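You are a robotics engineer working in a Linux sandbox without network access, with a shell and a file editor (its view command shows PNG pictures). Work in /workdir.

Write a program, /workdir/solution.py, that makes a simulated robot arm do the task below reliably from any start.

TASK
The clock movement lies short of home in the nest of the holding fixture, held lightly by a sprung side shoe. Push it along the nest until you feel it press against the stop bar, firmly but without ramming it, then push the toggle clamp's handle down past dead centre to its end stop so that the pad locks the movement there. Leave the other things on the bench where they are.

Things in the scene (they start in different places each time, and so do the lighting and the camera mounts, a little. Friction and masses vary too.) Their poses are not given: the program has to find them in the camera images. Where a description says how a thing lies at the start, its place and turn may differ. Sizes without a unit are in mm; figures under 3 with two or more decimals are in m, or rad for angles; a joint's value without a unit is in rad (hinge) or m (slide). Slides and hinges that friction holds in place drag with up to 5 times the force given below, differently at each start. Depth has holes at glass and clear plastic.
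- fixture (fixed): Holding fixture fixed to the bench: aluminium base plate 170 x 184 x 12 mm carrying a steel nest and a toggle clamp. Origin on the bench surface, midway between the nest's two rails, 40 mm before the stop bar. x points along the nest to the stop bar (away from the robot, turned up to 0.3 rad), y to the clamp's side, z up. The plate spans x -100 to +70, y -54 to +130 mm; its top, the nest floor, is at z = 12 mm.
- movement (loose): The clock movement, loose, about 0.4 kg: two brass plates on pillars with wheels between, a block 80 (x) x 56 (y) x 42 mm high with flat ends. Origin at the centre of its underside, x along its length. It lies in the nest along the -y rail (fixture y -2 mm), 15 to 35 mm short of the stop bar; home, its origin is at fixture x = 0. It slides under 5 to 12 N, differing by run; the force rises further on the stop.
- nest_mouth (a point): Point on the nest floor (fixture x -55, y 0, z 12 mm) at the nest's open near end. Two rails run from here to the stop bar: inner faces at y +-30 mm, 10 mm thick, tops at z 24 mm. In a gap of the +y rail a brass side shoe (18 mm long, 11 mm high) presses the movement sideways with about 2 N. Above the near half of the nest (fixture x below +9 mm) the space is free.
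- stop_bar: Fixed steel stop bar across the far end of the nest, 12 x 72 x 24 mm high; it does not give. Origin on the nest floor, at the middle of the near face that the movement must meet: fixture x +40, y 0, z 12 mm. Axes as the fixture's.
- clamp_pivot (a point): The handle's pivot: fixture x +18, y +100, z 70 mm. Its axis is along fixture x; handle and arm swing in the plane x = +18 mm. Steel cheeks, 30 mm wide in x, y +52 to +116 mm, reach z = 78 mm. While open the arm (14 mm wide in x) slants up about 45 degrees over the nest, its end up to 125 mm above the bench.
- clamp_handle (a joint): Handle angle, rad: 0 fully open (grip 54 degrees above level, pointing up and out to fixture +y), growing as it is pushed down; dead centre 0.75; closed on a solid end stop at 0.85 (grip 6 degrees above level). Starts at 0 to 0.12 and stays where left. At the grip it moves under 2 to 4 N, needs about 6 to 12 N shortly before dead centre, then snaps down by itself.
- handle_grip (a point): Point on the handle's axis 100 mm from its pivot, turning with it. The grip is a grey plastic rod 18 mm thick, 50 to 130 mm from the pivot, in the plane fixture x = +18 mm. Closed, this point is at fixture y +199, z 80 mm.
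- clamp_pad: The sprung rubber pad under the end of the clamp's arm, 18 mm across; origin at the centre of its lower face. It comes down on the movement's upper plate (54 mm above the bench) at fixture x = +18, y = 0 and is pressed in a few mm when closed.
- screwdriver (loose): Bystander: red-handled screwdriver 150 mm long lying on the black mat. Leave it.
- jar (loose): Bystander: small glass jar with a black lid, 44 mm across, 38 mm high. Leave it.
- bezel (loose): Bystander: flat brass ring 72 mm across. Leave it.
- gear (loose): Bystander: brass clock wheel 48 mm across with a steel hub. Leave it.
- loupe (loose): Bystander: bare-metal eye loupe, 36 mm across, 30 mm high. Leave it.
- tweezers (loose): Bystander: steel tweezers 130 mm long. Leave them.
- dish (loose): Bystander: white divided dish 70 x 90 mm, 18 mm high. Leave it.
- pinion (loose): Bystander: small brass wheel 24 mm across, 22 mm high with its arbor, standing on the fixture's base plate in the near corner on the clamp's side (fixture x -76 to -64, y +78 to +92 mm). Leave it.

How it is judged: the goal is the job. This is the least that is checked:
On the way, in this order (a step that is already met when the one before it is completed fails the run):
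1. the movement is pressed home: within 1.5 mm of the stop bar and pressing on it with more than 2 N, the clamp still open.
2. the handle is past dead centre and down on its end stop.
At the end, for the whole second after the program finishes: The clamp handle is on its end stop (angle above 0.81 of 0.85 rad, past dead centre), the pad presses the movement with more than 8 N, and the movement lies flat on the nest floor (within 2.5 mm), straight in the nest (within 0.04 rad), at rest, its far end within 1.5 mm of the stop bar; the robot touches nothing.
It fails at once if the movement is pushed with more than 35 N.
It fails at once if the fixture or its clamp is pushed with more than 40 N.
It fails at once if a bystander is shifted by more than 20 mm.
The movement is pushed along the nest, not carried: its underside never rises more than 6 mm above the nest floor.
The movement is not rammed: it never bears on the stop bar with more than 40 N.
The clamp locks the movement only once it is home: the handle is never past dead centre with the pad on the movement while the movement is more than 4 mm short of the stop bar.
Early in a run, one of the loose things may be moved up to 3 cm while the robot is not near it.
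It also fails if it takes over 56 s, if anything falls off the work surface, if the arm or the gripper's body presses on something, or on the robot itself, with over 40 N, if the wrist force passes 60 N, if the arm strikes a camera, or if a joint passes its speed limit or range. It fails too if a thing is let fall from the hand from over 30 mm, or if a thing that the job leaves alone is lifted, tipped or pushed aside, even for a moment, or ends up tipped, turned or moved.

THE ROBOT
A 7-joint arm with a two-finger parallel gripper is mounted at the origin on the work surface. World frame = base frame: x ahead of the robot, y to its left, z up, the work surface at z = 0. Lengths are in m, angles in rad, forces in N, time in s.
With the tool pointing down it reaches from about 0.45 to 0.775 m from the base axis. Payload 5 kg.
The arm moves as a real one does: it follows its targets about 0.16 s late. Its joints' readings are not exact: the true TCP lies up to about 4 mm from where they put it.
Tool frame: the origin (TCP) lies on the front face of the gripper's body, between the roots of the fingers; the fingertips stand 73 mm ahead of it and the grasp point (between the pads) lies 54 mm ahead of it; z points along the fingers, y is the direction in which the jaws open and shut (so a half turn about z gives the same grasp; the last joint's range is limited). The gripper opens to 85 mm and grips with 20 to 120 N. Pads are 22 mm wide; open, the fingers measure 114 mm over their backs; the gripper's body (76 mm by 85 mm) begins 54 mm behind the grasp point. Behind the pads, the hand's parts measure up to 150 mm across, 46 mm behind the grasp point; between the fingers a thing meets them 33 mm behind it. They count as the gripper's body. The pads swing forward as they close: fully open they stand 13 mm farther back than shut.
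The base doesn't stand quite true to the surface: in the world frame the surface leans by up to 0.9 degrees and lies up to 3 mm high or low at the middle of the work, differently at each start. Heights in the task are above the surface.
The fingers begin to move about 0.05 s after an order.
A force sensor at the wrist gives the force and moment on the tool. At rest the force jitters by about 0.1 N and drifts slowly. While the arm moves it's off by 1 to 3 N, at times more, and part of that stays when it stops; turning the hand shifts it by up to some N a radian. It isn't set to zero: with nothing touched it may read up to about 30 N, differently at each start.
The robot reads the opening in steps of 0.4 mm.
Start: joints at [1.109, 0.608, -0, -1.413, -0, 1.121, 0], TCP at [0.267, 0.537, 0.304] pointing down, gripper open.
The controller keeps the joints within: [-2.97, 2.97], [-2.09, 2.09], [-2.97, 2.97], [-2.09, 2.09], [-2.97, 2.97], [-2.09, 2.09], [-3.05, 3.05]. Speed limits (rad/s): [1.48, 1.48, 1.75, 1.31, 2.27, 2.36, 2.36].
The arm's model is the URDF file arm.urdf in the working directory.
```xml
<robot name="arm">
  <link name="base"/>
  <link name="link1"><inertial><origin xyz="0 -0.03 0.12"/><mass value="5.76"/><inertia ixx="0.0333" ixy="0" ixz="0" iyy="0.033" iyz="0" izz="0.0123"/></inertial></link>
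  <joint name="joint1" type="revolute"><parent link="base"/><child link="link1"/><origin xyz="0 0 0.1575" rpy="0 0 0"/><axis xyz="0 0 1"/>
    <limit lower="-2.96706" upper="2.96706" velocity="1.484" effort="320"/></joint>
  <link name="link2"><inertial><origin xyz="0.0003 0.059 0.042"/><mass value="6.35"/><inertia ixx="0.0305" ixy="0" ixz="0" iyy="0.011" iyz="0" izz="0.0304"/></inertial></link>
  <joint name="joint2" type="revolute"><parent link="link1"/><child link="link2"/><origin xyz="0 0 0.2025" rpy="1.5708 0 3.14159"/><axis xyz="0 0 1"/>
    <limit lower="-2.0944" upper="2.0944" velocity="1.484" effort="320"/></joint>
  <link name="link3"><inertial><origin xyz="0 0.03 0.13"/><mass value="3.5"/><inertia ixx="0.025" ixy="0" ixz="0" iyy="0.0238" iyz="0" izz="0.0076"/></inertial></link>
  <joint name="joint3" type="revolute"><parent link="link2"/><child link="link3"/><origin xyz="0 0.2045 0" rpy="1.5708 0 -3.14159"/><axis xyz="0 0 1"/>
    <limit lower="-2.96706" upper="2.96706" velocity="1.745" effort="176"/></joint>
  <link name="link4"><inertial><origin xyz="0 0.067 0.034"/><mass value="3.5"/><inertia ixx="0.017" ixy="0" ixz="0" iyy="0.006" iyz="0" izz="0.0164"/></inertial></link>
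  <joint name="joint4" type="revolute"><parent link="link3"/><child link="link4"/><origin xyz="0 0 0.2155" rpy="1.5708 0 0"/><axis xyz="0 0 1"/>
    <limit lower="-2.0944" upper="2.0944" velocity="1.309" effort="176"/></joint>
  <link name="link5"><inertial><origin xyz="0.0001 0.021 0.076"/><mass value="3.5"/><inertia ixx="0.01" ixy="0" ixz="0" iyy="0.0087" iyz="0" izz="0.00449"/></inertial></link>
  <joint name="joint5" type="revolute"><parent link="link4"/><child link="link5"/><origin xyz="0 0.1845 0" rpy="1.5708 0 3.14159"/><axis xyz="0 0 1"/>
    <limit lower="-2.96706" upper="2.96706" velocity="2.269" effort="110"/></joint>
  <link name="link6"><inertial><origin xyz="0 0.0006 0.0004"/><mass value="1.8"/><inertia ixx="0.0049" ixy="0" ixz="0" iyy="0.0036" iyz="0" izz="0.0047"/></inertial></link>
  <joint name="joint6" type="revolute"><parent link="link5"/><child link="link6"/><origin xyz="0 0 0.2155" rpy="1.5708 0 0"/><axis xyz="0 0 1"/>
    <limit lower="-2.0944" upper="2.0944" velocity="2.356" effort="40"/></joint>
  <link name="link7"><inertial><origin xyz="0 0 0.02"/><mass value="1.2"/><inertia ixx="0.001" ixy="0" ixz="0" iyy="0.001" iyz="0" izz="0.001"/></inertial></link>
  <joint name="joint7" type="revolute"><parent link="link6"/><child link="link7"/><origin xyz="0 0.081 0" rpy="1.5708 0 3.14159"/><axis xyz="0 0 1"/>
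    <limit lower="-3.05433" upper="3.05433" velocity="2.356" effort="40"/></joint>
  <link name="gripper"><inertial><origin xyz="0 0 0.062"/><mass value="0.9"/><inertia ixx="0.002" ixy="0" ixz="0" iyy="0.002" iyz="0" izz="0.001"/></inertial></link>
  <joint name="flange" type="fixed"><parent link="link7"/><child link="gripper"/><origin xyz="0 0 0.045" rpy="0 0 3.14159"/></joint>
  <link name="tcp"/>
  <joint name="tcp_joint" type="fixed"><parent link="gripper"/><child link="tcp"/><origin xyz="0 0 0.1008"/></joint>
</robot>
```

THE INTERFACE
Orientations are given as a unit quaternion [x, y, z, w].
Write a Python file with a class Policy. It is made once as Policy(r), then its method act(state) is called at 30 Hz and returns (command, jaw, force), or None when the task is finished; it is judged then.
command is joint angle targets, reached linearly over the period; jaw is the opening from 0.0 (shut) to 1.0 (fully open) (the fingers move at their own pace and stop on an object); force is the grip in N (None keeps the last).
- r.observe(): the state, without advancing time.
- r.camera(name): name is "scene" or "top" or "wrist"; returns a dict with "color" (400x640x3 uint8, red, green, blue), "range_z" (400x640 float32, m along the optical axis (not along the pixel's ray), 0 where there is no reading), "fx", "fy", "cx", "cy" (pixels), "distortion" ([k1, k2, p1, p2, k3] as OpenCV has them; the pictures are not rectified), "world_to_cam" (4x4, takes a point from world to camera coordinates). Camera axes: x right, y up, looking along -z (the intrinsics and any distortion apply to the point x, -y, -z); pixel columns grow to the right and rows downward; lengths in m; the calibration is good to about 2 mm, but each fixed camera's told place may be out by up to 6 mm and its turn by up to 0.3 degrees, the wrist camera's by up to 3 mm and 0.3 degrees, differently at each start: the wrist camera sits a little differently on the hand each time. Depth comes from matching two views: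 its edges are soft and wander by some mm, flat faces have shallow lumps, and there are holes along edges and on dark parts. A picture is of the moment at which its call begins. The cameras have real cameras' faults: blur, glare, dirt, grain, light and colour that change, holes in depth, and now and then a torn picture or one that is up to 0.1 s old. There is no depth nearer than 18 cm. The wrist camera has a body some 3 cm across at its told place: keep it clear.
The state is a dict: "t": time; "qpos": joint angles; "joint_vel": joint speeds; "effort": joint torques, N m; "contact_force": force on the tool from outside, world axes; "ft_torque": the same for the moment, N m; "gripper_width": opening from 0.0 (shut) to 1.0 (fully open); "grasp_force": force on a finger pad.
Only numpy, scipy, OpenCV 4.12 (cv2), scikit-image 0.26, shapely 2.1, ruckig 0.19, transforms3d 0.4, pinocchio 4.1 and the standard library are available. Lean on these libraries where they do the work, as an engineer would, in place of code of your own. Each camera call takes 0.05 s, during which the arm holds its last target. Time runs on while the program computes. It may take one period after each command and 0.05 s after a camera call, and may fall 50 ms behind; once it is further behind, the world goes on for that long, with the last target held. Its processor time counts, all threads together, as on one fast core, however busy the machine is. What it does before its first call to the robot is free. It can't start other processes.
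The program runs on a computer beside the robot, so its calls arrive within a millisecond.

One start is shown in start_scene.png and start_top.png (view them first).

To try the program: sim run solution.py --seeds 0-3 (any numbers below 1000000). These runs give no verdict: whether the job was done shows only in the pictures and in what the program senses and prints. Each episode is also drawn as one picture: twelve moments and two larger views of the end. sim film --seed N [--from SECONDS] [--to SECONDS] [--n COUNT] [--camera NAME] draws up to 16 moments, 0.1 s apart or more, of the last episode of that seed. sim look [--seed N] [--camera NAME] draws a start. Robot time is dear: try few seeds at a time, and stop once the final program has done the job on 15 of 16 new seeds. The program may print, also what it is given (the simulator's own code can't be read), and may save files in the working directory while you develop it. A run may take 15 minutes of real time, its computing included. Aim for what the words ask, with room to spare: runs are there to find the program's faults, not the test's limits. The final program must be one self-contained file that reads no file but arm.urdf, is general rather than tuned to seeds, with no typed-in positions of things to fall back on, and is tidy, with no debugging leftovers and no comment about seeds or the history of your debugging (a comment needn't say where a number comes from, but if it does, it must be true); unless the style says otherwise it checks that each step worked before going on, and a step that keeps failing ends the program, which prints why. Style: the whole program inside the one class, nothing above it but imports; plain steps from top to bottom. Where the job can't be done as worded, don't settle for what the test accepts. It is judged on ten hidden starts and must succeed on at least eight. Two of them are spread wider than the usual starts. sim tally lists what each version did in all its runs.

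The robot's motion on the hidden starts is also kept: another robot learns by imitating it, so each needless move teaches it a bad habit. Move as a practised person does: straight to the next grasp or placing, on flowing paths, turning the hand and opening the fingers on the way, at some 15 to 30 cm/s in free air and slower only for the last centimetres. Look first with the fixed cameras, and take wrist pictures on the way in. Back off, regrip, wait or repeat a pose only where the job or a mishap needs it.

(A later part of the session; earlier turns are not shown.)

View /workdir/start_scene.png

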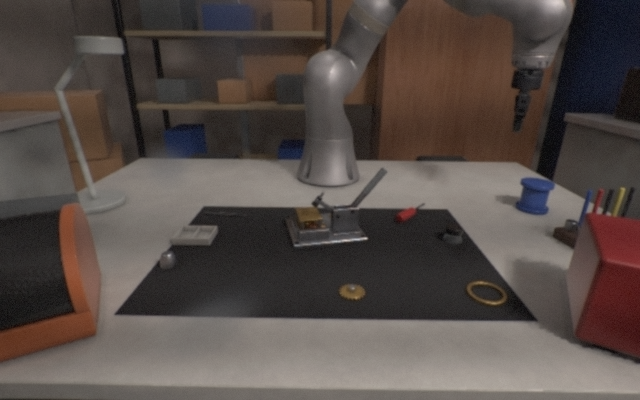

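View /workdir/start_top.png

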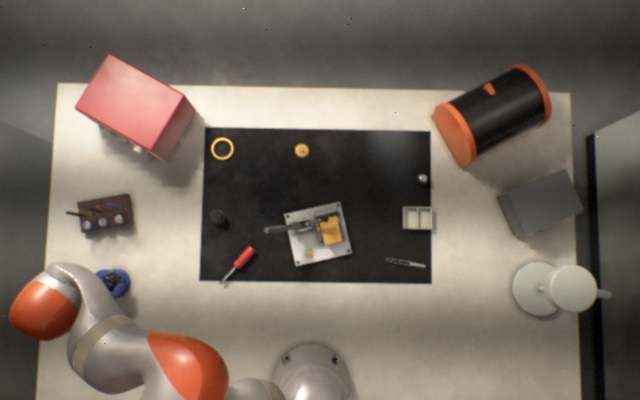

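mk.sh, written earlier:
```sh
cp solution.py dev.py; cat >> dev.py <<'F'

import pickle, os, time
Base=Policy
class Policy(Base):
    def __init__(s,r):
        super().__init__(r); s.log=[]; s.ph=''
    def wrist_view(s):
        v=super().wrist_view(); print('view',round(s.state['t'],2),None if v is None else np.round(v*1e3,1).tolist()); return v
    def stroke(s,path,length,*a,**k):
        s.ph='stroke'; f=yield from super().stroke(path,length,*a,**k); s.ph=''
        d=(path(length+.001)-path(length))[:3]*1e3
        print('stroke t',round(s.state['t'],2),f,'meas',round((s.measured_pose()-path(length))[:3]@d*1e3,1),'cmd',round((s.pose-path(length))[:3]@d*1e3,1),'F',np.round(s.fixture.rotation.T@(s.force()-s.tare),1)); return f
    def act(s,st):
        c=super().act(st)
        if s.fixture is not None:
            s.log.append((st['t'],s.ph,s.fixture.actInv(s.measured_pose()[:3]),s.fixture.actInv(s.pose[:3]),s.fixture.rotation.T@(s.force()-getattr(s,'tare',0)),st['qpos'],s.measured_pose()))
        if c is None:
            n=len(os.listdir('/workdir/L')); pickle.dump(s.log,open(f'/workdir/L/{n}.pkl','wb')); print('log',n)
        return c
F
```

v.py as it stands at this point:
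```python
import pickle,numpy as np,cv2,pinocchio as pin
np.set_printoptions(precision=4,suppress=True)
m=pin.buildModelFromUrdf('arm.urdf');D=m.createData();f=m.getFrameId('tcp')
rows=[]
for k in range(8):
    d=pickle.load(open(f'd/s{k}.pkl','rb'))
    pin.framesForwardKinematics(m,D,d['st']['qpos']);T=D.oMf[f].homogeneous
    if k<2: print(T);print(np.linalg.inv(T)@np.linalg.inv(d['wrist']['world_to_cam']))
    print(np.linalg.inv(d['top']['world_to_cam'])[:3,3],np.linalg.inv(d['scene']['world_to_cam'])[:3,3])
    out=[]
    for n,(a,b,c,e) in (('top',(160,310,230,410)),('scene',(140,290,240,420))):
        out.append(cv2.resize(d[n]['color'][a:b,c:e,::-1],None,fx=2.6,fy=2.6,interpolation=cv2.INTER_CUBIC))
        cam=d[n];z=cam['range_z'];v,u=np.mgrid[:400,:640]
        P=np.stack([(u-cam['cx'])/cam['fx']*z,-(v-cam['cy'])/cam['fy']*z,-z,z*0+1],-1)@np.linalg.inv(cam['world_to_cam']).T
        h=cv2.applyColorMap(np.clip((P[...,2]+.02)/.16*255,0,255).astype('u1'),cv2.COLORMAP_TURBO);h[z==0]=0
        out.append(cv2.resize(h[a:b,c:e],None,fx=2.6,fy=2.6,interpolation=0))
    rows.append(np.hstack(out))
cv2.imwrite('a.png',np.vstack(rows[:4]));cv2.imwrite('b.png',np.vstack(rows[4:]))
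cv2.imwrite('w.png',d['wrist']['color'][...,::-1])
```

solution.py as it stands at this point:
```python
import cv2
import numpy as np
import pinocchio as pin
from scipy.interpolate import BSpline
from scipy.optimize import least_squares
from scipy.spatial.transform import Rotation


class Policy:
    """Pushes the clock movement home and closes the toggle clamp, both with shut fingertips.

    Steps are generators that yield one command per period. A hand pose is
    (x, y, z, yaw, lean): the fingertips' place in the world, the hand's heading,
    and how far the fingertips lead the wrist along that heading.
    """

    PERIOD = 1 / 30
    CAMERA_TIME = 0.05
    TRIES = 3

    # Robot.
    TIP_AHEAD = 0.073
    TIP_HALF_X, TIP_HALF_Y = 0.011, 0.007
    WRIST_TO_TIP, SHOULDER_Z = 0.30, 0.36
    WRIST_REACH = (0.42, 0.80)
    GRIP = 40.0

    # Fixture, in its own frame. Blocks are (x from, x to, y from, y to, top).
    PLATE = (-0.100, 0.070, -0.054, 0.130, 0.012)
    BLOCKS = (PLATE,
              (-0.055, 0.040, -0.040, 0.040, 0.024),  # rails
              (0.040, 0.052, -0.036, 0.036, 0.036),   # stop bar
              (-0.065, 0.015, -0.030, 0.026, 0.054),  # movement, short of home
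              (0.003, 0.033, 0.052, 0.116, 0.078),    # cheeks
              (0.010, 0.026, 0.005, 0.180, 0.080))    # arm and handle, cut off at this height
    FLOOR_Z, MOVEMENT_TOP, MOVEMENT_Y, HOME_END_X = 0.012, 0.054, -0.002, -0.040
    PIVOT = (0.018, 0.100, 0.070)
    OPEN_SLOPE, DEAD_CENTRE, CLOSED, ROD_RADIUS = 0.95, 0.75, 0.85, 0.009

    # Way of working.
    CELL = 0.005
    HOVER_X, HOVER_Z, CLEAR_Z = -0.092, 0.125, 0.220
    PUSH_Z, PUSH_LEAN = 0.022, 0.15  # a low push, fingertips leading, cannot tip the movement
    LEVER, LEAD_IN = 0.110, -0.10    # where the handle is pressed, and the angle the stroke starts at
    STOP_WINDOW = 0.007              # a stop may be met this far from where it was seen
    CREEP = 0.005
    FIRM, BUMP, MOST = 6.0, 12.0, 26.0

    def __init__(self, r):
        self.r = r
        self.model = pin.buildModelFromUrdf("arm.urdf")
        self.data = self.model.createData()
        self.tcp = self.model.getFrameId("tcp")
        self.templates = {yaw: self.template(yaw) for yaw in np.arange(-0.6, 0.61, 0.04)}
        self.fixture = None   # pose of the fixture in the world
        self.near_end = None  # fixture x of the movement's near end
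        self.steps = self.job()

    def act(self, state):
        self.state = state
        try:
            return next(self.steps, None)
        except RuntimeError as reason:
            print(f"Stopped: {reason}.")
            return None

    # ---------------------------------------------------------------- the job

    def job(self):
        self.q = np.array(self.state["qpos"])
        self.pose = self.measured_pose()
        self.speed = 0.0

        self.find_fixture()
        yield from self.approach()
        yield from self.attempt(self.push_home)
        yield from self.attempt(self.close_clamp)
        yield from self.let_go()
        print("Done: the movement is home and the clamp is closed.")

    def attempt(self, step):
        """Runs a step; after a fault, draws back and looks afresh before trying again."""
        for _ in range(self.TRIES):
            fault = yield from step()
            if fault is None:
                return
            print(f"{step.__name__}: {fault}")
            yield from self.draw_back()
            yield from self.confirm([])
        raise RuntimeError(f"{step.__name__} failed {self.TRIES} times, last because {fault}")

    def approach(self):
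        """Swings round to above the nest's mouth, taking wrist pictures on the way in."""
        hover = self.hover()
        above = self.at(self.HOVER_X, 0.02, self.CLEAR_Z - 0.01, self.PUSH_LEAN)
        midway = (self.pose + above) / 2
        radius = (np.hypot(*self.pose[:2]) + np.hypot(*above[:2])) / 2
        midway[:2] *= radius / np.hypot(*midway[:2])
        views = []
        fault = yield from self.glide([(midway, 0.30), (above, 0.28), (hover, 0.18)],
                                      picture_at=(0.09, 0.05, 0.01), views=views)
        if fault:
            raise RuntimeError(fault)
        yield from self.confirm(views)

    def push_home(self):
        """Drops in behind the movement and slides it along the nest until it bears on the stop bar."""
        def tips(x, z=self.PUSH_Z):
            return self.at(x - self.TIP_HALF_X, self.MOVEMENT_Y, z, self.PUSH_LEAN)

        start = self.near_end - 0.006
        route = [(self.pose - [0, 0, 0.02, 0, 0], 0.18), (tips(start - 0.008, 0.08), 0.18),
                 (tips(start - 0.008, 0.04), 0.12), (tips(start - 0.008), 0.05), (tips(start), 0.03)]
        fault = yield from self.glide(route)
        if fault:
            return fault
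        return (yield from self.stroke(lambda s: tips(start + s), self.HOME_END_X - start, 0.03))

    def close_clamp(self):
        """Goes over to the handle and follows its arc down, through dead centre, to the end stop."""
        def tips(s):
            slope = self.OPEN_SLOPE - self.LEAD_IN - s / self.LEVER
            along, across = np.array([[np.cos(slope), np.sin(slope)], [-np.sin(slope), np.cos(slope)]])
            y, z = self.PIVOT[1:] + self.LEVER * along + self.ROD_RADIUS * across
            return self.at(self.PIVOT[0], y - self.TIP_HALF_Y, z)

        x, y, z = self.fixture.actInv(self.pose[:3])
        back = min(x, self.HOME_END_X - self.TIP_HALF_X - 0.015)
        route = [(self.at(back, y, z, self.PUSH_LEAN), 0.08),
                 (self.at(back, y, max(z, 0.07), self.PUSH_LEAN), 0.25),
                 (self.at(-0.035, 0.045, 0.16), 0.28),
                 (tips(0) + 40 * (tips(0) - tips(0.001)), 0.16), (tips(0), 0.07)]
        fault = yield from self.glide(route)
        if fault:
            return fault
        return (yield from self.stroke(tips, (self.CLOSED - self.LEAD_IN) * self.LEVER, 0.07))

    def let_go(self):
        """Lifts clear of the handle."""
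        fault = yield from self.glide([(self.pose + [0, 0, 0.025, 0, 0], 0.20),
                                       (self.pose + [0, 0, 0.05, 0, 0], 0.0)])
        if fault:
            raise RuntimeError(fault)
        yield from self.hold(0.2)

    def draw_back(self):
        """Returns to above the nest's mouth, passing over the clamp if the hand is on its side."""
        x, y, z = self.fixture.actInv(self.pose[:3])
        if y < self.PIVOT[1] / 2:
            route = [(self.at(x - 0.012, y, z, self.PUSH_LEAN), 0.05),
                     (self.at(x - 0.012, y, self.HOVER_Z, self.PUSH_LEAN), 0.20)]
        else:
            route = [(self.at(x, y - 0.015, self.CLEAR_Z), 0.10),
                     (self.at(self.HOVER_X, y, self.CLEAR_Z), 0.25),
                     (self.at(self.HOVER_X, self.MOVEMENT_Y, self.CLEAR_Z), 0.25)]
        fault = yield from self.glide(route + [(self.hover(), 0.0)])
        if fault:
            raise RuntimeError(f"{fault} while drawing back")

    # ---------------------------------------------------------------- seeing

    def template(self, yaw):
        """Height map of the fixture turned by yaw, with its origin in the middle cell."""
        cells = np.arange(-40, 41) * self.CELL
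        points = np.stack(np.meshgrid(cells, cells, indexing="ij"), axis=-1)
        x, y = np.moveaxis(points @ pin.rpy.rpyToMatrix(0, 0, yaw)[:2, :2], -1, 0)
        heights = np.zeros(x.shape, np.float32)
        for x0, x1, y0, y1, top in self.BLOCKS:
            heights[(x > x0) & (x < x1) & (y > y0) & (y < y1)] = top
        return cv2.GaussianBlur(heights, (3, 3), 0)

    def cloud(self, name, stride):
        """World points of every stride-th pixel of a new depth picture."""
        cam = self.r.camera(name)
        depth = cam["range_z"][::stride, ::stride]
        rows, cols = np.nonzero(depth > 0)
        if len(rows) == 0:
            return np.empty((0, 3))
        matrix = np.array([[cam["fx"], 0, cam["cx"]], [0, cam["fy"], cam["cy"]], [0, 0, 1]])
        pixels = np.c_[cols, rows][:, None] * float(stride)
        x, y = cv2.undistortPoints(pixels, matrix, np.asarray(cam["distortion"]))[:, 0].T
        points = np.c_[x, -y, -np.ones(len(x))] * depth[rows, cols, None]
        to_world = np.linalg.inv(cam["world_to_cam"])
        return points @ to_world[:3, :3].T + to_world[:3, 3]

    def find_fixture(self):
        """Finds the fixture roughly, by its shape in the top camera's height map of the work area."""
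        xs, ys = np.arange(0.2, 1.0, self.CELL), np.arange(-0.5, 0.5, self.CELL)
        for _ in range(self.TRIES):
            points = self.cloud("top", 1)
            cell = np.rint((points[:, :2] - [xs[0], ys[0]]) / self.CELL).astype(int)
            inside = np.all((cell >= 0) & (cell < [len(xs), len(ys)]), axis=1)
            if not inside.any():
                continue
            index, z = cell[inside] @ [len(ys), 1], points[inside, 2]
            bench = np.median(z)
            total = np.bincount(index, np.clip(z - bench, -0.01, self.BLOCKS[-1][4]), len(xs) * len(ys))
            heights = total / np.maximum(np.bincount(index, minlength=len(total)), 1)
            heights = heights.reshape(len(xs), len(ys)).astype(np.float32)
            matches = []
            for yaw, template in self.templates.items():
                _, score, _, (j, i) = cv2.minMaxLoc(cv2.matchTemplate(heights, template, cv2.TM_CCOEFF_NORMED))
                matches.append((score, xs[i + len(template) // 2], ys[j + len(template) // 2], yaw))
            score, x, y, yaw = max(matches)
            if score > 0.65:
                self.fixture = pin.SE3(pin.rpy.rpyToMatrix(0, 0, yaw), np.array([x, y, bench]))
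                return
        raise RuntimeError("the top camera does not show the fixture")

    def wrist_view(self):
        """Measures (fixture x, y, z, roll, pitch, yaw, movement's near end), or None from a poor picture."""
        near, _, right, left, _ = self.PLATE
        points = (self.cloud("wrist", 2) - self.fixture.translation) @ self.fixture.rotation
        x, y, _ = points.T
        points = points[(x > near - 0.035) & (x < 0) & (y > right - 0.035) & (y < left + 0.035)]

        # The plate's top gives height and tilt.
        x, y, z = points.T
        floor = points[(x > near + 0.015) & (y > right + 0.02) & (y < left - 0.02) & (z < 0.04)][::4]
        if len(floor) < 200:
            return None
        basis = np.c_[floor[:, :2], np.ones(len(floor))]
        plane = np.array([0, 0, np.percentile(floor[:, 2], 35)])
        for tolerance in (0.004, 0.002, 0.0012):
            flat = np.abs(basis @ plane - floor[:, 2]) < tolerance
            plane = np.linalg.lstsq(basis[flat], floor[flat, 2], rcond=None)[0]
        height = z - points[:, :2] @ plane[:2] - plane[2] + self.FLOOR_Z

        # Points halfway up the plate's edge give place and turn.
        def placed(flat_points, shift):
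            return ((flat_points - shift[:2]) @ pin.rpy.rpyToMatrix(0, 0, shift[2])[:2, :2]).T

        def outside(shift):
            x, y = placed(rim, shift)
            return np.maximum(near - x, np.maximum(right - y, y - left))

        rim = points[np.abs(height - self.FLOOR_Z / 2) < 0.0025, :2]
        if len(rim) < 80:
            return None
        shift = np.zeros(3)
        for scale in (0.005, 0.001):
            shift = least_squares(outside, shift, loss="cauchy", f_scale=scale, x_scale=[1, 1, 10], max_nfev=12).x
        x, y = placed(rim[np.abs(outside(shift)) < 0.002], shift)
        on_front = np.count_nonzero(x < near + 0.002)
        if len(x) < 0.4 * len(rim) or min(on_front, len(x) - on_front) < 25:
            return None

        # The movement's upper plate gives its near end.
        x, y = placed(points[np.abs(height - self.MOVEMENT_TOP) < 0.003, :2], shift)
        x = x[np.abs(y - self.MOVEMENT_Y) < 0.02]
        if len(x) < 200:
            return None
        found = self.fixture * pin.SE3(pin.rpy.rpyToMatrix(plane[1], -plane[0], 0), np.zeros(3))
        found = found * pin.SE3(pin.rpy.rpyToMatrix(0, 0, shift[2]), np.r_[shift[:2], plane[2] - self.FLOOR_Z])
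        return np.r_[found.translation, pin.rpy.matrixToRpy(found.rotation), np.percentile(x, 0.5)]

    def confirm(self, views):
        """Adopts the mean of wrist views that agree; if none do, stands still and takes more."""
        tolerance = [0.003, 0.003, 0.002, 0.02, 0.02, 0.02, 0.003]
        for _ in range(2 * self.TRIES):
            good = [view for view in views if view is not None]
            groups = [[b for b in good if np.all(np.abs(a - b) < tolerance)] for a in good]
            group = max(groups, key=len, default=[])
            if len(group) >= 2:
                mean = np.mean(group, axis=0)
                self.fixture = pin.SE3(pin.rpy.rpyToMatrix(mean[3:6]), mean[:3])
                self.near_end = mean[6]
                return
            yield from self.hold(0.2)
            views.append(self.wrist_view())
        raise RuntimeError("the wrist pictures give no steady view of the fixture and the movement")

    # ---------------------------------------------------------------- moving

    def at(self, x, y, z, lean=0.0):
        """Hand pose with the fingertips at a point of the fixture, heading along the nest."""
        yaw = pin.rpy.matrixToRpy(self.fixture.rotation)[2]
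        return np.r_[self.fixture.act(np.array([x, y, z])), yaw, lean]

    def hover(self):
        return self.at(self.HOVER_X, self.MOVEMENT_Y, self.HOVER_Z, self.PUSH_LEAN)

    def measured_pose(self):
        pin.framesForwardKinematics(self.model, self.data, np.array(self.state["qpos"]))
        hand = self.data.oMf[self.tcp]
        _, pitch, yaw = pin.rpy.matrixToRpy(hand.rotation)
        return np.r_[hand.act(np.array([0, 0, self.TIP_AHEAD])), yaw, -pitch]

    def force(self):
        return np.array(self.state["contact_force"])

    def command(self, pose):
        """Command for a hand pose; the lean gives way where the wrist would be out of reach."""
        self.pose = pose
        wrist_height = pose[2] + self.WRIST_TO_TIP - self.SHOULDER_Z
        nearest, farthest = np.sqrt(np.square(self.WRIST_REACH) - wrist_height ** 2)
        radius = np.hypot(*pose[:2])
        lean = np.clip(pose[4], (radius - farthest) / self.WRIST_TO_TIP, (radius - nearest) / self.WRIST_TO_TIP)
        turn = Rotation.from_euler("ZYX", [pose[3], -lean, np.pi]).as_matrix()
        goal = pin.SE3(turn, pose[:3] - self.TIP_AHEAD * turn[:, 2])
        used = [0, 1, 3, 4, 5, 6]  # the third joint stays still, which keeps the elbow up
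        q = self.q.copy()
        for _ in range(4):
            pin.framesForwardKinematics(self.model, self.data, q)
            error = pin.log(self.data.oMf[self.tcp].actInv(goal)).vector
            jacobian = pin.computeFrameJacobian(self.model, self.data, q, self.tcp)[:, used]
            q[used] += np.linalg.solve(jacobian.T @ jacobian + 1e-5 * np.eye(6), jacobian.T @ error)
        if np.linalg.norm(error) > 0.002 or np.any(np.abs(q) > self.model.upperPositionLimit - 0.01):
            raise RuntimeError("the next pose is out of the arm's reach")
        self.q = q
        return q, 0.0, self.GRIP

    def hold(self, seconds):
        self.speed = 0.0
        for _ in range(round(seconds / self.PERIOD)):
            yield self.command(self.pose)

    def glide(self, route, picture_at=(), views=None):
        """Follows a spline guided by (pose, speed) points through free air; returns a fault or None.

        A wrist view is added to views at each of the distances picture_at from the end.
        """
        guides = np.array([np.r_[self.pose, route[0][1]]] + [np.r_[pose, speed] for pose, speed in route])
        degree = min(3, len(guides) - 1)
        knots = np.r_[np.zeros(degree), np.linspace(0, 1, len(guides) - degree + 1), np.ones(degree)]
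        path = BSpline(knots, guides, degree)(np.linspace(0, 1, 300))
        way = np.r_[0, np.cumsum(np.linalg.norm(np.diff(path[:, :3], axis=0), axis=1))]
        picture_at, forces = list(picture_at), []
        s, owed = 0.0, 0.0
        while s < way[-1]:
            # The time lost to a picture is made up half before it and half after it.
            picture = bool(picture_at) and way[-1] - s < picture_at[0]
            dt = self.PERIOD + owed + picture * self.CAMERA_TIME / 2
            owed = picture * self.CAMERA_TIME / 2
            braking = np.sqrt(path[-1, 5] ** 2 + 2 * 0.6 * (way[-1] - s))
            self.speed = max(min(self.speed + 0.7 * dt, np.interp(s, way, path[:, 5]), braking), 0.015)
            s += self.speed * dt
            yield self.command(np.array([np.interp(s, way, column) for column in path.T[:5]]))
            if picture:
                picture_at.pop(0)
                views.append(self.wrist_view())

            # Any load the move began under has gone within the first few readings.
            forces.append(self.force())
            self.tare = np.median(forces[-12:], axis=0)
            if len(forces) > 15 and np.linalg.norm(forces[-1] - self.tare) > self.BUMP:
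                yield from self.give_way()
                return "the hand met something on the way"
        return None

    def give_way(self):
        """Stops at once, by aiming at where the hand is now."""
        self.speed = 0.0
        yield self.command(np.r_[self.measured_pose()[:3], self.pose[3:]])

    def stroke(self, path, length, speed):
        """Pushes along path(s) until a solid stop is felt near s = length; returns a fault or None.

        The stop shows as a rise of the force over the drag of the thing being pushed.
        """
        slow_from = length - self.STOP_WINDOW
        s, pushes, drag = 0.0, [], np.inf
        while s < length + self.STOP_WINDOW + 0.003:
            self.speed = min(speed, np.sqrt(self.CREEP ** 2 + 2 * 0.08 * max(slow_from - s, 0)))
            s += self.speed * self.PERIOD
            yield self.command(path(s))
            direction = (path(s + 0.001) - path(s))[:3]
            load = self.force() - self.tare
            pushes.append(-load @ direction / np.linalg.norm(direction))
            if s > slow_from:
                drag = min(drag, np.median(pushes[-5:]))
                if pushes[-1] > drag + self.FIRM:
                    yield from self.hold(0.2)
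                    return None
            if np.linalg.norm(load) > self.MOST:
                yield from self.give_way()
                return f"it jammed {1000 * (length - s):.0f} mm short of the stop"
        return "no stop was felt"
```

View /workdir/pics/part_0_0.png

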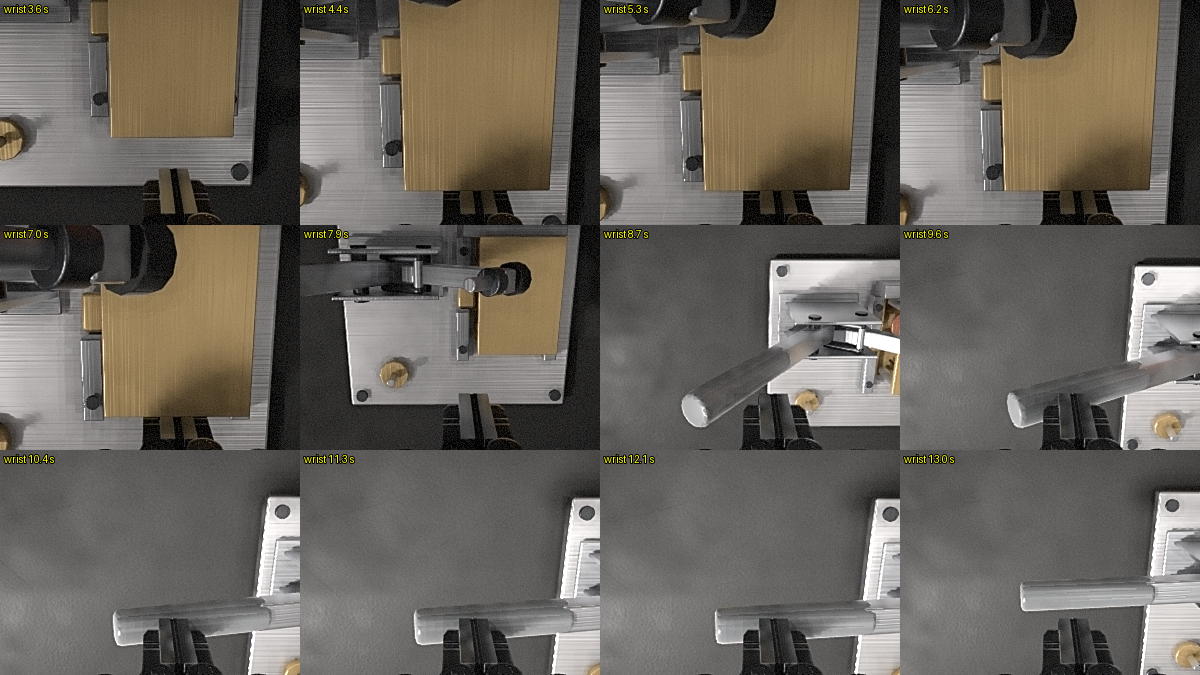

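```bash
cd /workdir; python3 - <<'E'
s=open('solution.py').read()
a=s.index("        yield from self.attempt(self.push_home)");b=s.index("    def approach")
s=s[:a]+'''        for tries_left in reversed(range(self.TRIES)):
            fault = (yield from self.push_home()) or (yield from self.close_clamp())
            if fault is None:
                break
            yield from self.draw_back()
            if not tries_left:
                raise RuntimeError(f"{fault}, at the last of {self.TRIES} tries")
            print(f"Trying again: {fault}.")
            yield from self.confirm([])
        yield from self.let_go()
        print("Done: the movement is home and the clamp is closed.")

'''+s[b:]
s=s.replace('''        fault = yield from self.glide(route)
        if fault:
            return fault
        return (yield from self.stroke(tips, (self.CLOSED - self.LEAD_IN) * self.LEVER, 0.07))''','''        views = []
        fault = yield from self.glide(route, picture_at=(0.095,), views=views)
        if fault:
            return fault
        if views[0] is not None and views[0][6] < self.HOME_END_X - 0.002:
            return "the movement is still short of home"
        return (yield from self.stroke(tips, (self.CLOSED - self.LEAD_IN) * self.LEVER, 0.09))''')
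s=s.replace("(tips(0), 0.07)","(tips(0), 0.09)").replace("2 * 0.08 *","2 * 0.15 *").replace("FIRM, BUMP, MOST = 6.0","FIRM, BUMP, MOST = 4.0").replace("CREEP = 0.005","CREEP = 0.006")
s=s.replace('''                    yield from self.hold(0.2)
                    return None''','''                    self.speed = 0.0
                    return None''')
open('solution.py','w').write(s)
E
sh mk.sh; sim run dev.py --seeds 1-4 | grep -v drawn
cat > sm.py <<'E'
import pickle,sys,numpy as np
np.set_printoptions(precision=1,suppress=True,linewidth=220)
for n in sys.argv[1:]:
    L=pickle.load(open(f'L/{n}.pkl','rb'));ph=np.array([l[1]=='stroke' for l in L]);e=np.flatnonzero(np.diff(ph.astype(int)))
    print('log',n)
    for a,b in zip(e[::2],e[1::2]):
        ix=list(range(a+1,b-5,max(1,(b-a)//14)))+list(range(b-4,b+2))
        F=np.array([L[i][4] for i in ix]);P=np.array([L[i][2] for i in ix])*1e3
        for nm,r in (('pos',P[:,0] if P[0,1]<50 else P[:,2]),('fx',F[:,0]),('fy',F[:,1]),('fz',F[:,2])): print(f'{nm:4}',' '.join(f'{v:6.1f}' for v in r))
E
python3 sm.py 1 2 3 4
```

```text
seed 1: ran (12.42 s)
  peaks (forces smoothed over 0.04 s; joint_speed as a share of its limit): {'wrist_N': 15.45, 'joint_speed': 0.5}
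  printed:
    view 1.82 [512.0, 83.5, 3.2, -0.6, 7.8, 272.4, -66.1]
    view 2.0 [511.9, 83.3, 3.1, 0.6, 8.5, 269.4, -65.8]
    view 2.18 [512.3, 83.3, 3.0, 0.7, 10.1, 267.2, -65.8]
    stroke t 5.83 None meas 2.7 cmd 4.2 F [-6.3 -0.1  1.8]
    view 6.87 [510.8, 82.4, 3.2, 1.3, 10.5, 266.0, -36.2]
    stroke t 10.22 None meas 0.9 cmd 2.0 F [-0.3 -5.6  8.9]
    Done: the movement is home and the clamp is closed.
    log 4
seed 2: ran (13.05 s)
  peaks (forces smoothed over 0.04 s; joint_speed as a share of its limit): {'wrist_N': 10.97, 'joint_speed': 0.6}
  printed:
    view 2.68 [600.8, -170.2, 1.5, 3.4, -8.6, -244.7, -61.2]
    view 2.87 [600.0, -170.3, 1.2, 5.4, -8.8, -249.5, -60.4]
    view 3.05 [600.4, -169.8, 0.7, 7.0, -5.7, -247.9, -60.2]
    stroke t 6.63 None meas 3.4 cmd 4.7 F [-5.2 -0.3  3.1]
    view 7.67 [598.6, -170.4, 1.0, 6.4, -2.0, -250.1, -36.1]
    stroke t 10.85 None meas -0.0 cmd 1.0 F [-2.6 -0.1  5.5]
    Done: the movement is home and the clamp is closed.
    log 3
seed 3: ran (13.52 s)
  peaks (forces smoothed over 0.04 s; joint_speed as a share of its limit): {'wrist_N': 18.92, 'joint_speed': 0.45}
  printed:
    view 2.75 [622.4, -159.8, 2.3, 2.0, -16.4, 53.1, -71.7]
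    view 2.93 [622.7, -160.2, 2.3, 2.8, -16.1, 48.7, -71.6]
    view 3.12 [622.6, -160.0, 2.3, 3.0, -15.9, 47.9, -71.3]
    stroke t 6.7 None meas 1.3 cmd 2.5 F [-7.  -0.3  6.9]
    view 7.73 [621.6, -160.6, 2.4, 2.3, -15.0, 53.7, -36.6]
    stroke t 11.32 None meas 2.1 cmd 3.4 F [-0.7  2.7 13. ]
    Done: the movement is home and the clamp is closed.
    log 2
seed 4: ran (12.28 s)
  peaks (forces smoothed over 0.04 s; joint_speed as a share of its limit): {'wrist_N': 18.53, 'joint_speed': 0.57}
  printed:
    view 2.62 [565.6, -167.0, 4.4, -5.6, 4.7, -250.1, -60.6]
    view 2.8 [565.4, -167.2, 4.5, -6.5, 3.9, -252.4, -60.5]
    view 2.98 [565.1, -168.0, 4.1, -4.5, 6.7, -250.8, -60.6]
    stroke t 5.97 None meas 0.1 cmd 1.3 F [-5.4 -0.5  5.3]
    view 6.97 [564.1, -166.9, 4.5, -6.8, 5.7, -248.9, -36.9]
    stroke t 10.08 None meas -0.7 cmd 0.6 F [-1.6 -7.9 11.2]
    Done: the movement is home and the clamp is closed.
    log 1
4 run
log 1
pos   -81.8  -78.0  -74.2  -70.3  -66.3  -62.4  -59.2  -57.7  -56.8  -56.0  -55.2  -54.4  -53.6  -52.8  -51.8  -51.6  -51.4  -51.2  -51.0  -50.9
fx     -0.3    0.3    0.2   -1.3   -1.3   -1.9   -1.1   -1.3   -1.8   -1.7   -1.3   -1.9   -1.5   -1.5   -1.6   -1.7   -1.6   -1.7   -3.7   -5.4
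fy     -0.1   -0.2   -1.1   -0.4   -0.5    0.5   -0.3   -0.1   -0.1    0.2   -0.2   -0.1   -0.1    0.1   -0.2   -0.4   -0.3   -0.4   -0.3   -0.5
fz     -1.0   -0.4    0.8    1.6    2.7    2.2    2.4    3.1    2.7    2.5    2.1    2.6    2.7    2.6    2.7    2.7    2.5    2.7    3.7    5.3
pos   174.8  169.2  161.8  152.8  142.2  130.2  117.6  107.0  100.0   97.0   95.8   94.8   93.8   92.8   91.8   91.4   91.2   91.0   90.9   90.7   90.5
fx     -0.8   -0.0   -0.1   -1.7   -0.9   -1.5   -2.6   -0.7   -0.9   -0.4   -1.0   -0.8   -0.4   -0.3   -0.3   -0.4   -0.4   -0.1   -0.4   -1.0   -1.6
fy     -0.0    0.5    0.2   -5.5   -5.9   -4.0   -5.4   -5.1   -5.6   -6.1   -6.1   -6.4   -6.5   -6.5   -7.0   -6.9   -7.0   -7.1   -6.9   -7.4   -7.9
fz     -0.2   -0.0   -0.1    6.4    6.0    6.3    7.7    7.3    6.2    6.1    6.4    6.3    6.1    6.1    5.7    5.8    5.6    5.8    5.5    7.3   11.2
log 2
pos   -92.9  -88.1  -83.2  -78.3  -73.3  -68.3  -63.3  -59.2  -57.5  -56.4  -55.4  -54.4  -53.4  -52.4  -51.4  -50.6  -50.4  -50.2  -50.0  -49.8  -49.7
fx     -0.1    0.3   -0.1   -2.4   -2.3   -2.8   -1.6   -2.0   -2.2   -2.0   -2.2   -2.5   -2.3   -2.6   -2.0   -2.5   -2.3   -2.3   -2.0   -4.9   -7.0
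fy     -0.6   -0.0   -0.4    0.0    0.0    0.2   -0.8   -0.8   -0.3   -0.3   -0.4   -0.2   -0.4   -0.3   -0.1   -0.2   -0.1   -0.2    0.2   -0.3   -0.3
fz     -0.1    0.2    0.7    2.5    2.4    2.6    2.9    2.5    3.0    3.0    3.4    3.0    2.8    3.0    2.9    3.3    3.4    3.7    3.4    5.2    6.9
pos   174.1  167.7  158.4  146.7  132.8  117.7  105.4   98.5   96.4   95.2   94.0   92.8   91.6   90.4   89.2   88.8   88.6   88.4   88.2   88.0   87.9
fx     -0.0    0.3   -1.4   -0.6    0.1   -0.8   -0.0    0.5    0.6    0.5    0.5    0.1    0.5    0.7    0.9    1.0    1.1    0.8    0.6    0.5   -0.7
fy      0.8   -0.2   -6.5   -4.5   -0.7    0.4    1.1    1.9    1.9    2.5    1.9    2.4    2.5    2.6    2.9    2.5    3.0    2.7    2.9    2.9    2.7
fz     -0.2   -0.7    8.3    6.1    6.8   10.3   10.1    8.4    8.2    7.6    7.8    7.2    6.8    6.8    6.5    6.7    6.6    6.8    6.6    9.3   13.0
log 3
pos   -82.5  -77.3  -72.2  -67.4  -62.4  -58.8  -57.3  -56.2  -55.2  -54.2  -53.2  -52.2  -51.2  -50.2  -49.2  -48.4  -48.2  -48.0  -47.8  -47.7  -47.6
fx      0.7   -0.6    1.2   -2.3   -1.3   -0.9   -1.5   -1.5   -1.6   -2.0   -1.6   -1.6   -1.7   -1.6   -1.2   -1.5   -1.6   -1.1   -1.4   -3.4   -5.2
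fy      0.5   -0.4    0.0    0.5   -0.0    0.2   -0.1   -0.3   -0.1   -0.3   -0.2   -0.1   -0.1    0.0   -0.1    0.0   -0.4   -0.3   -0.1   -0.5   -0.3
fz     -0.6    0.1    0.0    2.3    2.0    1.4    0.9    1.1    1.2    1.3    1.2    1.6    1.3    1.4    1.1    1.2    1.0    1.0    0.9    1.6    3.1
pos   174.6  169.1  161.8  152.7  142.0  130.1  117.5  106.8   99.8   96.9   95.6   94.6   93.6   92.7   91.7   90.9   90.7   90.5   90.3   90.1   90.0
fx     -0.3    0.1    0.4   -0.7   -1.1   -1.2   -1.3   -2.1   -1.3   -1.1   -1.6   -1.5   -1.4   -1.6   -1.4   -1.4   -1.1   -1.0   -1.3   -1.8   -2.6
fy      0.1    0.5   -0.7   -0.9   -0.3   -0.2    1.0    1.2    1.0    0.9    1.0    0.8    0.6    0.8    0.7    0.9    1.0    0.8    0.6    0.3   -0.1
fz     -1.0   -1.1   -0.2    1.3    1.4    1.9    2.2    3.1    0.9    1.1    0.4    0.7    0.3    0.1   -0.2   -0.3   -0.2   -0.4    0.2    2.9    5.5
log 4
pos   -87.4  -82.5  -77.5  -72.7  -67.7  -62.7  -59.0  -57.4  -56.4  -55.3  -54.3  -53.3  -52.3  -51.3  -50.3  -49.3  -48.9  -48.7  -48.5  -48.4  -48.3  -48.3
fx      0.1    0.6   -0.6   -0.8   -0.7   -1.5   -1.1   -0.9   -1.4   -1.0   -1.1   -1.3   -1.1   -0.9   -1.0   -1.2   -1.3   -1.4   -1.3   -3.3   -4.6   -6.3
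fy     -0.1    0.1   -0.2    0.1    0.7    0.5    0.6    0.2    0.4    0.3    0.5    0.4    0.5    0.6    0.3    0.6    0.2    0.3    0.6    0.4    0.0   -0.1
fz     -0.4   -0.1    1.4   -1.5   -1.6   -1.8   -1.3   -1.1   -1.1   -1.2   -1.1   -0.9   -1.1   -1.0   -1.0   -1.0   -0.9   -1.0   -0.8   -0.7    0.4    1.8
pos   174.5  167.8  158.4  146.5  132.6  117.5  105.2   98.3   96.2   94.9   93.7   92.6   91.4   90.0   89.8   89.6   89.4   89.2   89.0
fx      0.0   -0.8   -2.1   -0.7   -0.1   -0.5   -0.2   -0.1   -0.3   -0.1   -0.3   -0.2   -0.1    0.1    0.1   -0.1   -0.1    0.0   -0.3
fy      0.1   -0.2   -5.1   -3.0   -3.5   -4.0   -3.2   -4.2   -4.2   -4.3   -3.9   -4.0   -4.2   -4.2   -4.4   -4.4   -4.4   -4.4   -5.6
fz     -0.2   -1.0    7.2    4.4    3.2    7.3    5.5    5.1    4.6    5.2    4.6    4.8    4.9    4.6    4.4    4.4    4.7    5.3    8.9
```

```bash
cd /workdir; python3 - <<'E'
s=open('solution.py').read()
def rep(a,b):
    global s
    assert a in s,a
    s=s.replace(a,b)
rep('''    def cloud(self, name, stride):
        """World points of every stride-th pixel of a new depth picture."""
        cam = self.r.camera(name)
''','''    def cloud(self, cam, stride):
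        """World points of every stride-th pixel of a depth picture."""
''')
rep('self.cloud("top", 1)','self.cloud(self.r.camera("top"), 1)')
rep('''        points = (self.cloud("wrist", 2) - self.fixture.translation) @ self.fixture.rotation
''','''        cam = self.r.camera("wrist")
        eye = self.fixture.actInv(np.linalg.inv(cam["world_to_cam"])[:3, 3])
        points = (self.cloud(cam, 2) - self.fixture.translation) @ self.fixture.rotation
''')
rep('''        # Points halfway up the plate's edge give place and turn.
''','''        # The plate's outline gives place and turn. Depth is smeared along the rays that graze
        # the edge, so points halfway down it are slid back up their rays to the plate's top.
''')
rep('''        rim = points[np.abs(height - self.FLOOR_Z / 2) < 0.0025, :2]
''','''        halfway = np.abs(height - self.FLOOR_Z / 2) < 0.0025
        rays = eye - points[halfway]
        rim = (points[halfway] + rays * (self.FLOOR_Z - height[halfway, None]) / rays[:, 2:])[:, :2]
''')
a=s.index("        slow_from = length - self.STOP_WINDOW")
s=s[:a]+'''        def push():
            direction = (path(s + 0.001) - path(s))[:3]
            return (self.tare - self.force()) @ direction / np.linalg.norm(direction)

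        slow_from = length - self.STOP_WINDOW
        s, pushes, drag = 0.0, [], np.inf
        while s < length + self.STOP_WINDOW + 0.003:
            self.speed = min(speed, np.sqrt(self.CREEP ** 2 + 2 * 0.15 * max(slow_from - s, 0)))
            s += self.speed * self.PERIOD
            yield self.command(path(s))
            pushes.append(push())
            if s > slow_from:
                drag = min(drag, np.median(pushes[-5:]))
            if pushes[-1] > drag + self.FIRM:
                # The arm trails its target, so the force is still growing: ease off, and see that it lasts.
                self.pose = path(s - self.EASE)
                yield from self.hold(0.2)
                if push() > drag + self.FIRM:
                    return None
            if np.linalg.norm(self.force() - self.tare) > self.MOST:
                yield from self.give_way()
                return f"the stroke jammed {1000 * (length - s):.0f} mm short of its stop"
        return "the stroke met no stop"
'''
rep('''    STOP_WINDOW = 0.007              # a stop may be met this far from where it was seen
    CREEP = 0.006
    FIRM, BUMP, MOST = 4.0, 12.0, 26.0
''','''    STOP_WINDOW = 0.006              # a stop may be met this far from where it was seen
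    CREEP, EASE = 0.006, 0.0003      # speed within that window; target taken back on meeting the stop
    FIRM = 4.0                       # rise in force that means a stop
    BUMP, MOST = 12.0, 26.0          # force that ends a move in free air, and one that ends a stroke
''')
rep("self.HOME_END_X - 0.002","self.HOME_END_X - 0.0015")
rep('''        self.steps = self.job()
''','''        self.tare = None      # force reading with nothing touched
        self.steps = self.job()
''')
open('solution.py','w').write(s)
E
cat > off.py <<'E'
import numpy as np,pickle,pinocchio as pin,itertools,time,cv2
import solution
from solution import Policy
np.set_printoptions(precision=3,suppress=True)
class R:
    def camera(s,n): return s.d[n]
r=R();p=Policy(r)
for k in range(8):
    r.d=pickle.load(open(f'd/s{k}.pkl','rb'));t=time.process_time();p.find_fixture();t=time.process_time()-t
    # hide the fixture: best false match
    P=p.cloud(r.d['top'],1);z=r.d['top']['range_z'];m=np.zeros(z.shape,bool);m[z>0]=np.hypot(*(P[:,:2]-p.fixture.translation[:2]).T)<.25
    tr=p.fixture.translation.copy();z[m]=0;o=cv2.minMaxLoc;sc=[]
    cv2.minMaxLoc=lambda a:(sc.append(o(a)[1]),o(a))[1]
    try:p.find_fixture()
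    except RuntimeError as e: pass
    cv2.minMaxLoc=o;print(k,tr,round(t,3),'false best',round(max(sc),2))
q0=np.array([1.109,0.608,0,-1.413,0,1.121,0]);lim=np.array([1.48,1.48,1.75,1.31,2.27,2.36,2.36])
for x,y,a in itertools.product((.46,.49,.72),(-.26,0,.18),(-.45,.45)):
    class K(Policy):
        def template(s,y):return None
        def find_fixture(s): s.fixture=pin.SE3(pin.rpy.rpyToMatrix(0,0,a),np.array([x,y,0.]));s.n=0
        def wrist_view(s): s.n+=1;return np.r_[x,y,0,0,0,a,-.078 if s.n<4 else -.04]
        def force(s):
            X,Y,Z=s.fixture.actInv(s.pose[:3]);f=np.zeros(3)
            if Z<.03 and X>-.052:f[0]=-8
            if Y>.19 and Z<.091:f[2]=8
            return s.fixture.rotation@f
    k=K(None);q=q0;Q=[q];ln=[]
    while (c:=k.act({'qpos':q})) is not None: q=c[0];Q.append(q);ln.append(k.measured_pose()[4])
    v=np.abs(np.array(Q)[4:]-np.array(Q)[:-4])*7.5/lim
    print(x,y,a,len(Q)/30,v.max().round(2),round(min(ln),2),round(max(ln),2))
E
python3 off.py | grep -v Done; sh mk.sh; sim run dev.py --seeds 5-8 | grep -v drawn
```

```text
0 [ 0.545 -0.165  0.004] 0.143 false best 0.35
1 [ 0.62  -0.17   0.003] 0.189 false best 0.35
2 [ 0.56  -0.17  -0.001] 0.202 false best 0.27
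3 [0.51  0.09  0.001] 0.191 false best 0.23
4 [ 0.615 -0.17   0.005] 0.179 false best 0.31
5 [0.545 0.04  0.002] 0.193 false best 0.27
6 [ 0.655 -0.03   0.006] 0.206 false best 0.37
7 [0.61  0.045 0.002] 0.193 false best 0.29
0.46 -0.26 -0.45 11.766666666666667 0.61 -0.0 0.15
0.46 -0.26 0.45 12.066666666666666 0.48 -0.08 0.15
Stopped: the next pose is out of the arm's reach.
0.46 0 -0.45 2.2333333333333334 0.64 -0.13 0.1
Stopped: the next pose is out of the arm's reach.
0.46 0 0.45 2.533333333333333 0.53 -0.13 0.09
0.46 0.18 -0.45 10.2 0.81 -0.0 0.14
0.46 0.18 0.45 10.466666666666667 0.58 -0.09 0.11
0.49 -0.26 -0.45 11.8 0.64 -0.0 0.15
0.49 -0.26 0.45 12.066666666666666 0.48 -0.0 0.15
0.49 0 -0.45 10.833333333333334 0.77 -0.07 0.11
0.49 0 0.45 11.133333333333333 0.53 -0.06 0.1
0.49 0.18 -0.45 10.266666666666667 0.84 -0.0 0.15
0.49 0.18 0.45 10.5 0.58 -0.0 0.15
0.72 -0.26 -0.45 12.033333333333333 1.4 -0.0 0.15
0.72 -0.26 0.45 12.3 0.43 -0.0 0.15
0.72 0 -0.45 11.233333333333333 1.4 -0.0 0.15
0.72 0 0.45 11.433333333333334 0.47 -0.0 0.15
Stopped: the next pose is out of the arm's reach.
0.72 0.18 -0.45 7.166666666666667 1.98 -0.0 0.21
0.72 0.18 0.45 10.933333333333334 0.8 -0.0 0.15
seed 5: stopped at 0.05 s: the program stopped with an error, or used up its computing time (0.05 s)
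  peaks (forces smoothed over 0.04 s; joint_speed as a share of its limit): {'wrist_N': 0.02, 'joint_speed': 0.0}
  printed:
    Traceback (most recent call last):
      File "/workdir/dev.py", line 404, in act
        s.log.append((st['t'],s.ph,s.fixture.actInv(s.measured_pose()[:3]),s.fixture.actInv(s.pose[:3]),s.fixture.rotation.T@(s.force()-getattr(s,'tare',0)),st['qpos'],s.measured_pose()))
                                                                                                                              ~~~~~~~~~^~~~~~~~~~~~~~~~~~~~
    TypeError: unsupported operand type(s) for -: 'float' and 'NoneType'
seed 6: stopped at 0.05 s: the program stopped with an error, or used up its computing time (0.05 s)
  peaks (forces smoothed over 0.04 s; joint_speed as a share of its limit): {'wrist_N': 0.01, 'joint_speed': 0.0}
  printed:
    Traceback (most recent call last):
      File "/workdir/dev.py", line 404, in act
        s.log.append((st['t'],s.ph,s.fixture.actInv(s.measured_pose()[:3]),s.fixture.actInv(s.pose[:3]),s.fixture.rotation.T@(s.force()-getattr(s,'tare',0)),st['qpos'],s.measured_pose()))
                                                                                                                              ~~~~~~~~~^~~~~~~~~~~~~~~~~~~~
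    TypeError: unsupported operand type(s) for -: 'float' and 'NoneType'
seed 7: stopped at 0.05 s: the program stopped with an error, or used up its computing time (0.05 s)
  peaks (forces smoothed over 0.04 s; joint_speed as a share of its limit): {'wrist_N': 0.01, 'joint_speed': 0.0}
  printed:
    Traceback (most recent call last):
      File "/workdir/dev.py", line 404, in act
        s.log.append((st['t'],s.ph,s.fixture.actInv(s.measured_pose()[:3]),s.fixture.actInv(s.pose[:3]),s.fixture.rotation.T@(s.force()-getattr(s,'tare',0)),st['qpos'],s.measured_pose()))
                                                                                                                              ~~~~~~~~~^~~~~~~~~~~~~~~~~~~~
    TypeError: unsupported operand type(s) for -: 'float' and 'NoneType'
seed 8: stopped at 0.05 s: the program stopped with an error, or used up its computing time (0.05 s)
  peaks (forces smoothed over 0.04 s; joint_speed as a share of its limit): {'wrist_N': 0.01, 'joint_speed': 0.0}
  printed:
    Traceback (most recent call last):
      File "/workdir/dev.py", line 404, in act
        s.log.append((st['t'],s.ph,s.fixture.actInv(s.measured_pose()[:3]),s.fixture.actInv(s.pose[:3]),s.fixture.rotation.T@(s.force()-getattr(s,'tare',0)),st['qpos'],s.measured_pose()))
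                                                                                                                              ~~~~~~~~~^~~~~~~~~~~~~~~~~~~~
    TypeError: unsupported operand type(s) for -: 'float' and 'NoneType'
4 run
```

```bash
cd /workdir; python3 - <<'E'
s=open('solution.py').read()
def rep(a,b):
    global s
    assert a in s,a
    s=s.replace(a,b)
rep('''        self.fixture = None   # pose of the fixture in the world
        self.near_end = None  # fixture x of the movement's near end
        self.tare = None      # force reading with nothing touched
''','''        self.fixture = None      # pose of the fixture in the world
        self.near_end = None     # fixture x of the movement's near end
        self.tare = np.zeros(3)  # force reading with nothing touched
''')
rep('''        radius = np.hypot(*pose[:2])
        lean = np.clip(pose[4], (radius - farthest) / self.WRIST_TO_TIP, (radius - nearest) / self.WRIST_TO_TIP)
''','''        radius = np.hypot(*pose[:2])
        inward = self.WRIST_TO_TIP * max(np.cos(pose[3] - np.arctan2(pose[1], pose[0])), 0.5)
        lean = np.clip(pose[4], (radius - farthest) / inward, (radius - nearest) / inward)
''')
rep("(0.42, 0.80)","(0.42, 0.77)")
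rep("score > 0.65","score > 0.6")
open('solution.py','w').write(s)
E
sed -i 's/v.max().round(2),/v.max(0).round(2),np.unravel_index(v.argmax(),v.shape)[0],/; s/(.46,.49,.72)/(.46,.49,.68,.72)/' off.py
python3 off.py | grep -v Done | tail -n +9; sh mk.sh; sim run dev.py --seeds 5-8 | grep -v drawn
```

```text
0.46 -0.26 -0.45 11.766666666666667 [0.49 0.3  0.   0.61 0.05 0.43 0.17] 223 -0.0 0.15
0.46 -0.26 0.45 12.066666666666666 [0.53 0.37 0.   0.42 0.24 0.23 0.39] 76 -0.1 0.15
0.46 0 -0.45 10.833333333333334 [0.65 0.36 0.   0.75 0.22 0.4  0.31] 195 -0.2 0.1
0.46 0 0.45 11.1 [0.5  0.35 0.   0.53 0.1  0.26 0.3 ] 12 -0.19 0.09
0.46 0.18 -0.45 10.2 [0.33 0.31 0.   0.81 0.28 0.37 0.47] 176 -0.0 0.15
0.46 0.18 0.45 10.466666666666667 [0.48 0.37 0.   0.58 0.03 0.43 0.18] 184 -0.09 0.11
0.49 -0.26 -0.45 11.8 [0.48 0.31 0.   0.64 0.03 0.42 0.15] 224 -0.0 0.15
0.49 -0.26 0.45 12.066666666666666 [0.48 0.35 0.   0.4  0.22 0.23 0.34] 56 -0.0 0.15
0.49 0 -0.45 10.833333333333334 [0.6  0.36 0.   0.77 0.18 0.43 0.23] 195 -0.08 0.12
0.49 0 0.45 11.133333333333333 [0.52 0.34 0.   0.49 0.19 0.36 0.3 ] 63 -0.08 0.1
0.49 0.18 -0.45 10.266666666666667 [0.34 0.28 0.   0.84 0.25 0.37 0.44] 178 -0.0 0.15
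0.49 0.18 0.45 10.5 [0.47 0.36 0.   0.58 0.07 0.42 0.18] 185 -0.0 0.15
0.68 -0.26 -0.45 11.966666666666667 [0.37 0.37 0.   1.07 0.02 0.43 0.1 ] 229 -0.0 0.15
0.68 -0.26 0.45 12.233333333333333 [0.39 0.32 0.   0.34 0.14 0.23 0.22] 42 -0.0 0.15
0.68 0 -0.45 11.133333333333333 [0.34 0.41 0.   1.14 0.11 0.44 0.16] 204 -0.0 0.16
0.68 0 0.45 11.366666666666667 [0.38 0.29 0.   0.43 0.12 0.34 0.2 ] 211 -0.0 0.15
0.68 0.18 -0.45 10.633333333333333 [0.33 0.53 0.   1.43 0.28 0.51 0.3 ] 189 -0.0 0.49
0.68 0.18 0.45 10.833333333333334 [0.35 0.27 0.   0.71 0.05 0.39 0.15] 195 -0.0 0.15
0.72 -0.26 -0.45 12.033333333333333 [0.36 0.38 0.   1.14 0.06 0.46 0.13] 230 -0.0 0.22
0.72 -0.26 0.45 12.3 [0.38 0.35 0.   0.43 0.13 0.24 0.2 ] 98 -0.0 0.15
0.72 0 -0.45 11.233333333333333 [0.34 0.52 0.   1.39 0.15 0.51 0.16] 208 -0.0 0.32
0.72 0 0.45 11.433333333333334 [0.37 0.3  0.   0.47 0.1  0.34 0.19] 213 -0.0 0.15
0.72 0.18 -0.45 10.733333333333333 [0.33 0.38 0.   1.16 0.47 0.47 0.31] 189 -0.0 0.66
0.72 0.18 0.45 10.933333333333334 [0.35 0.26 0.   0.8  0.05 0.39 0.15] 198 -0.0 0.15
seed 5: ran (11.75 s)
  peaks (forces smoothed over 0.04 s; joint_speed as a share of its limit): {'wrist_N': 21.72, 'joint_speed': 0.63}
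  printed:
    view 1.92 [549.3, 41.8, 1.6, 12.6, -0.9, -134.0, -73.0]
    view 2.07 [549.8, 41.9, 1.6, 10.5, -1.1, -130.9, -73.0]
    view 2.25 [549.5, 41.2, 1.6, 10.9, -2.1, -133.6, -72.4]
    stroke t 5.33 None meas -2.3 cmd -1.5 F [-11.8   2.1  10.7]
    view 6.33 [549.7, 41.6, 1.4, 10.9, -2.7, -134.6, -39.1]
    stroke t 9.55 None meas -0.0 cmd 0.7 F [-5.6 -4.6 21. ]
    Done: the movement is home and the clamp is closed.
    log 5
seed 6: ran (12.48 s)
  peaks (forces smoothed over 0.04 s; joint_speed as a share of its limit): {'wrist_N': 15.48, 'joint_speed': 0.68}
  printed:
    view 2.32 [652.8, -27.8, 6.1, 3.1, 9.8, -77.6, -53.5]
    view 2.5 [653.0, -27.8, 6.1, 1.2, 9.4, -74.3, -53.9]
    view 2.68 [652.6, -28.4, 6.1, 2.1, 8.4, -77.2, -53.3]
    stroke t 5.57 None meas 0.5 cmd 1.2 F [-11.5  -0.2  10.9]
    view 6.57 [653.8, -27.7, 6.4, 0.6, 8.2, -71.2, -40.3]
    stroke t 10.28 None meas 3.0 cmd 3.7 F [-3.3  1.5 13.7]
    Done: the movement is home and the clamp is closed.
    log 8
seed 7: ran (12.38 s)
  peaks (forces smoothed over 0.04 s; joint_speed as a share of its limit): {'wrist_N': 18.98, 'joint_speed': 0.7}
  printed:
    view 1.98 [613.0, 47.8, 7.2, 10.3, -8.5, -161.4, -68.3]
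    view 2.17 [612.8, 47.6, 6.9, 10.2, -7.6, -162.3, -68.0]
    view 2.35 [613.4, 47.0, 6.7, 10.3, -5.4, -164.4, -68.7]
    stroke t 5.67 None meas 0.3 cmd 1.0 F [-11.1  -0.1  10.8]
    view 6.67 [614.6, 47.6, 7.2, 9.7, -7.5, -159.0, -40.9]
    stroke t 10.18 None meas 1.6 cmd 2.5 F [-2.6 -1.4 17.9]
    Done: the movement is home and the clamp is closed.
    log 7
seed 8: ran (12.58 s)
  peaks (forces smoothed over 0.04 s; joint_speed as a share of its limit): {'wrist_N': 16.42, 'joint_speed': 0.48}
  printed:
    view 2.38 [619.6, -37.7, 4.2, -6.5, -1.6, 169.5, -56.2]
    view 2.57 [619.8, -37.9, 4.0, -7.4, -0.5, 170.2, -56.4]
    view 2.75 [620.4, -38.2, 3.6, -5.4, 2.3, 166.9, -56.5]
    stroke t 5.87 None meas 1.3 cmd 2.2 F [-12.3  -0.2  11.1]
    view 6.9 [621.1, -37.9, 3.9, -5.3, 3.3, 166.9, -40.0]
    stroke t 10.38 None meas 1.8 cmd 2.3 F [-4.9  1.3 16.2]
    Done: the movement is home and the clamp is closed.
    log 6
4 run
```

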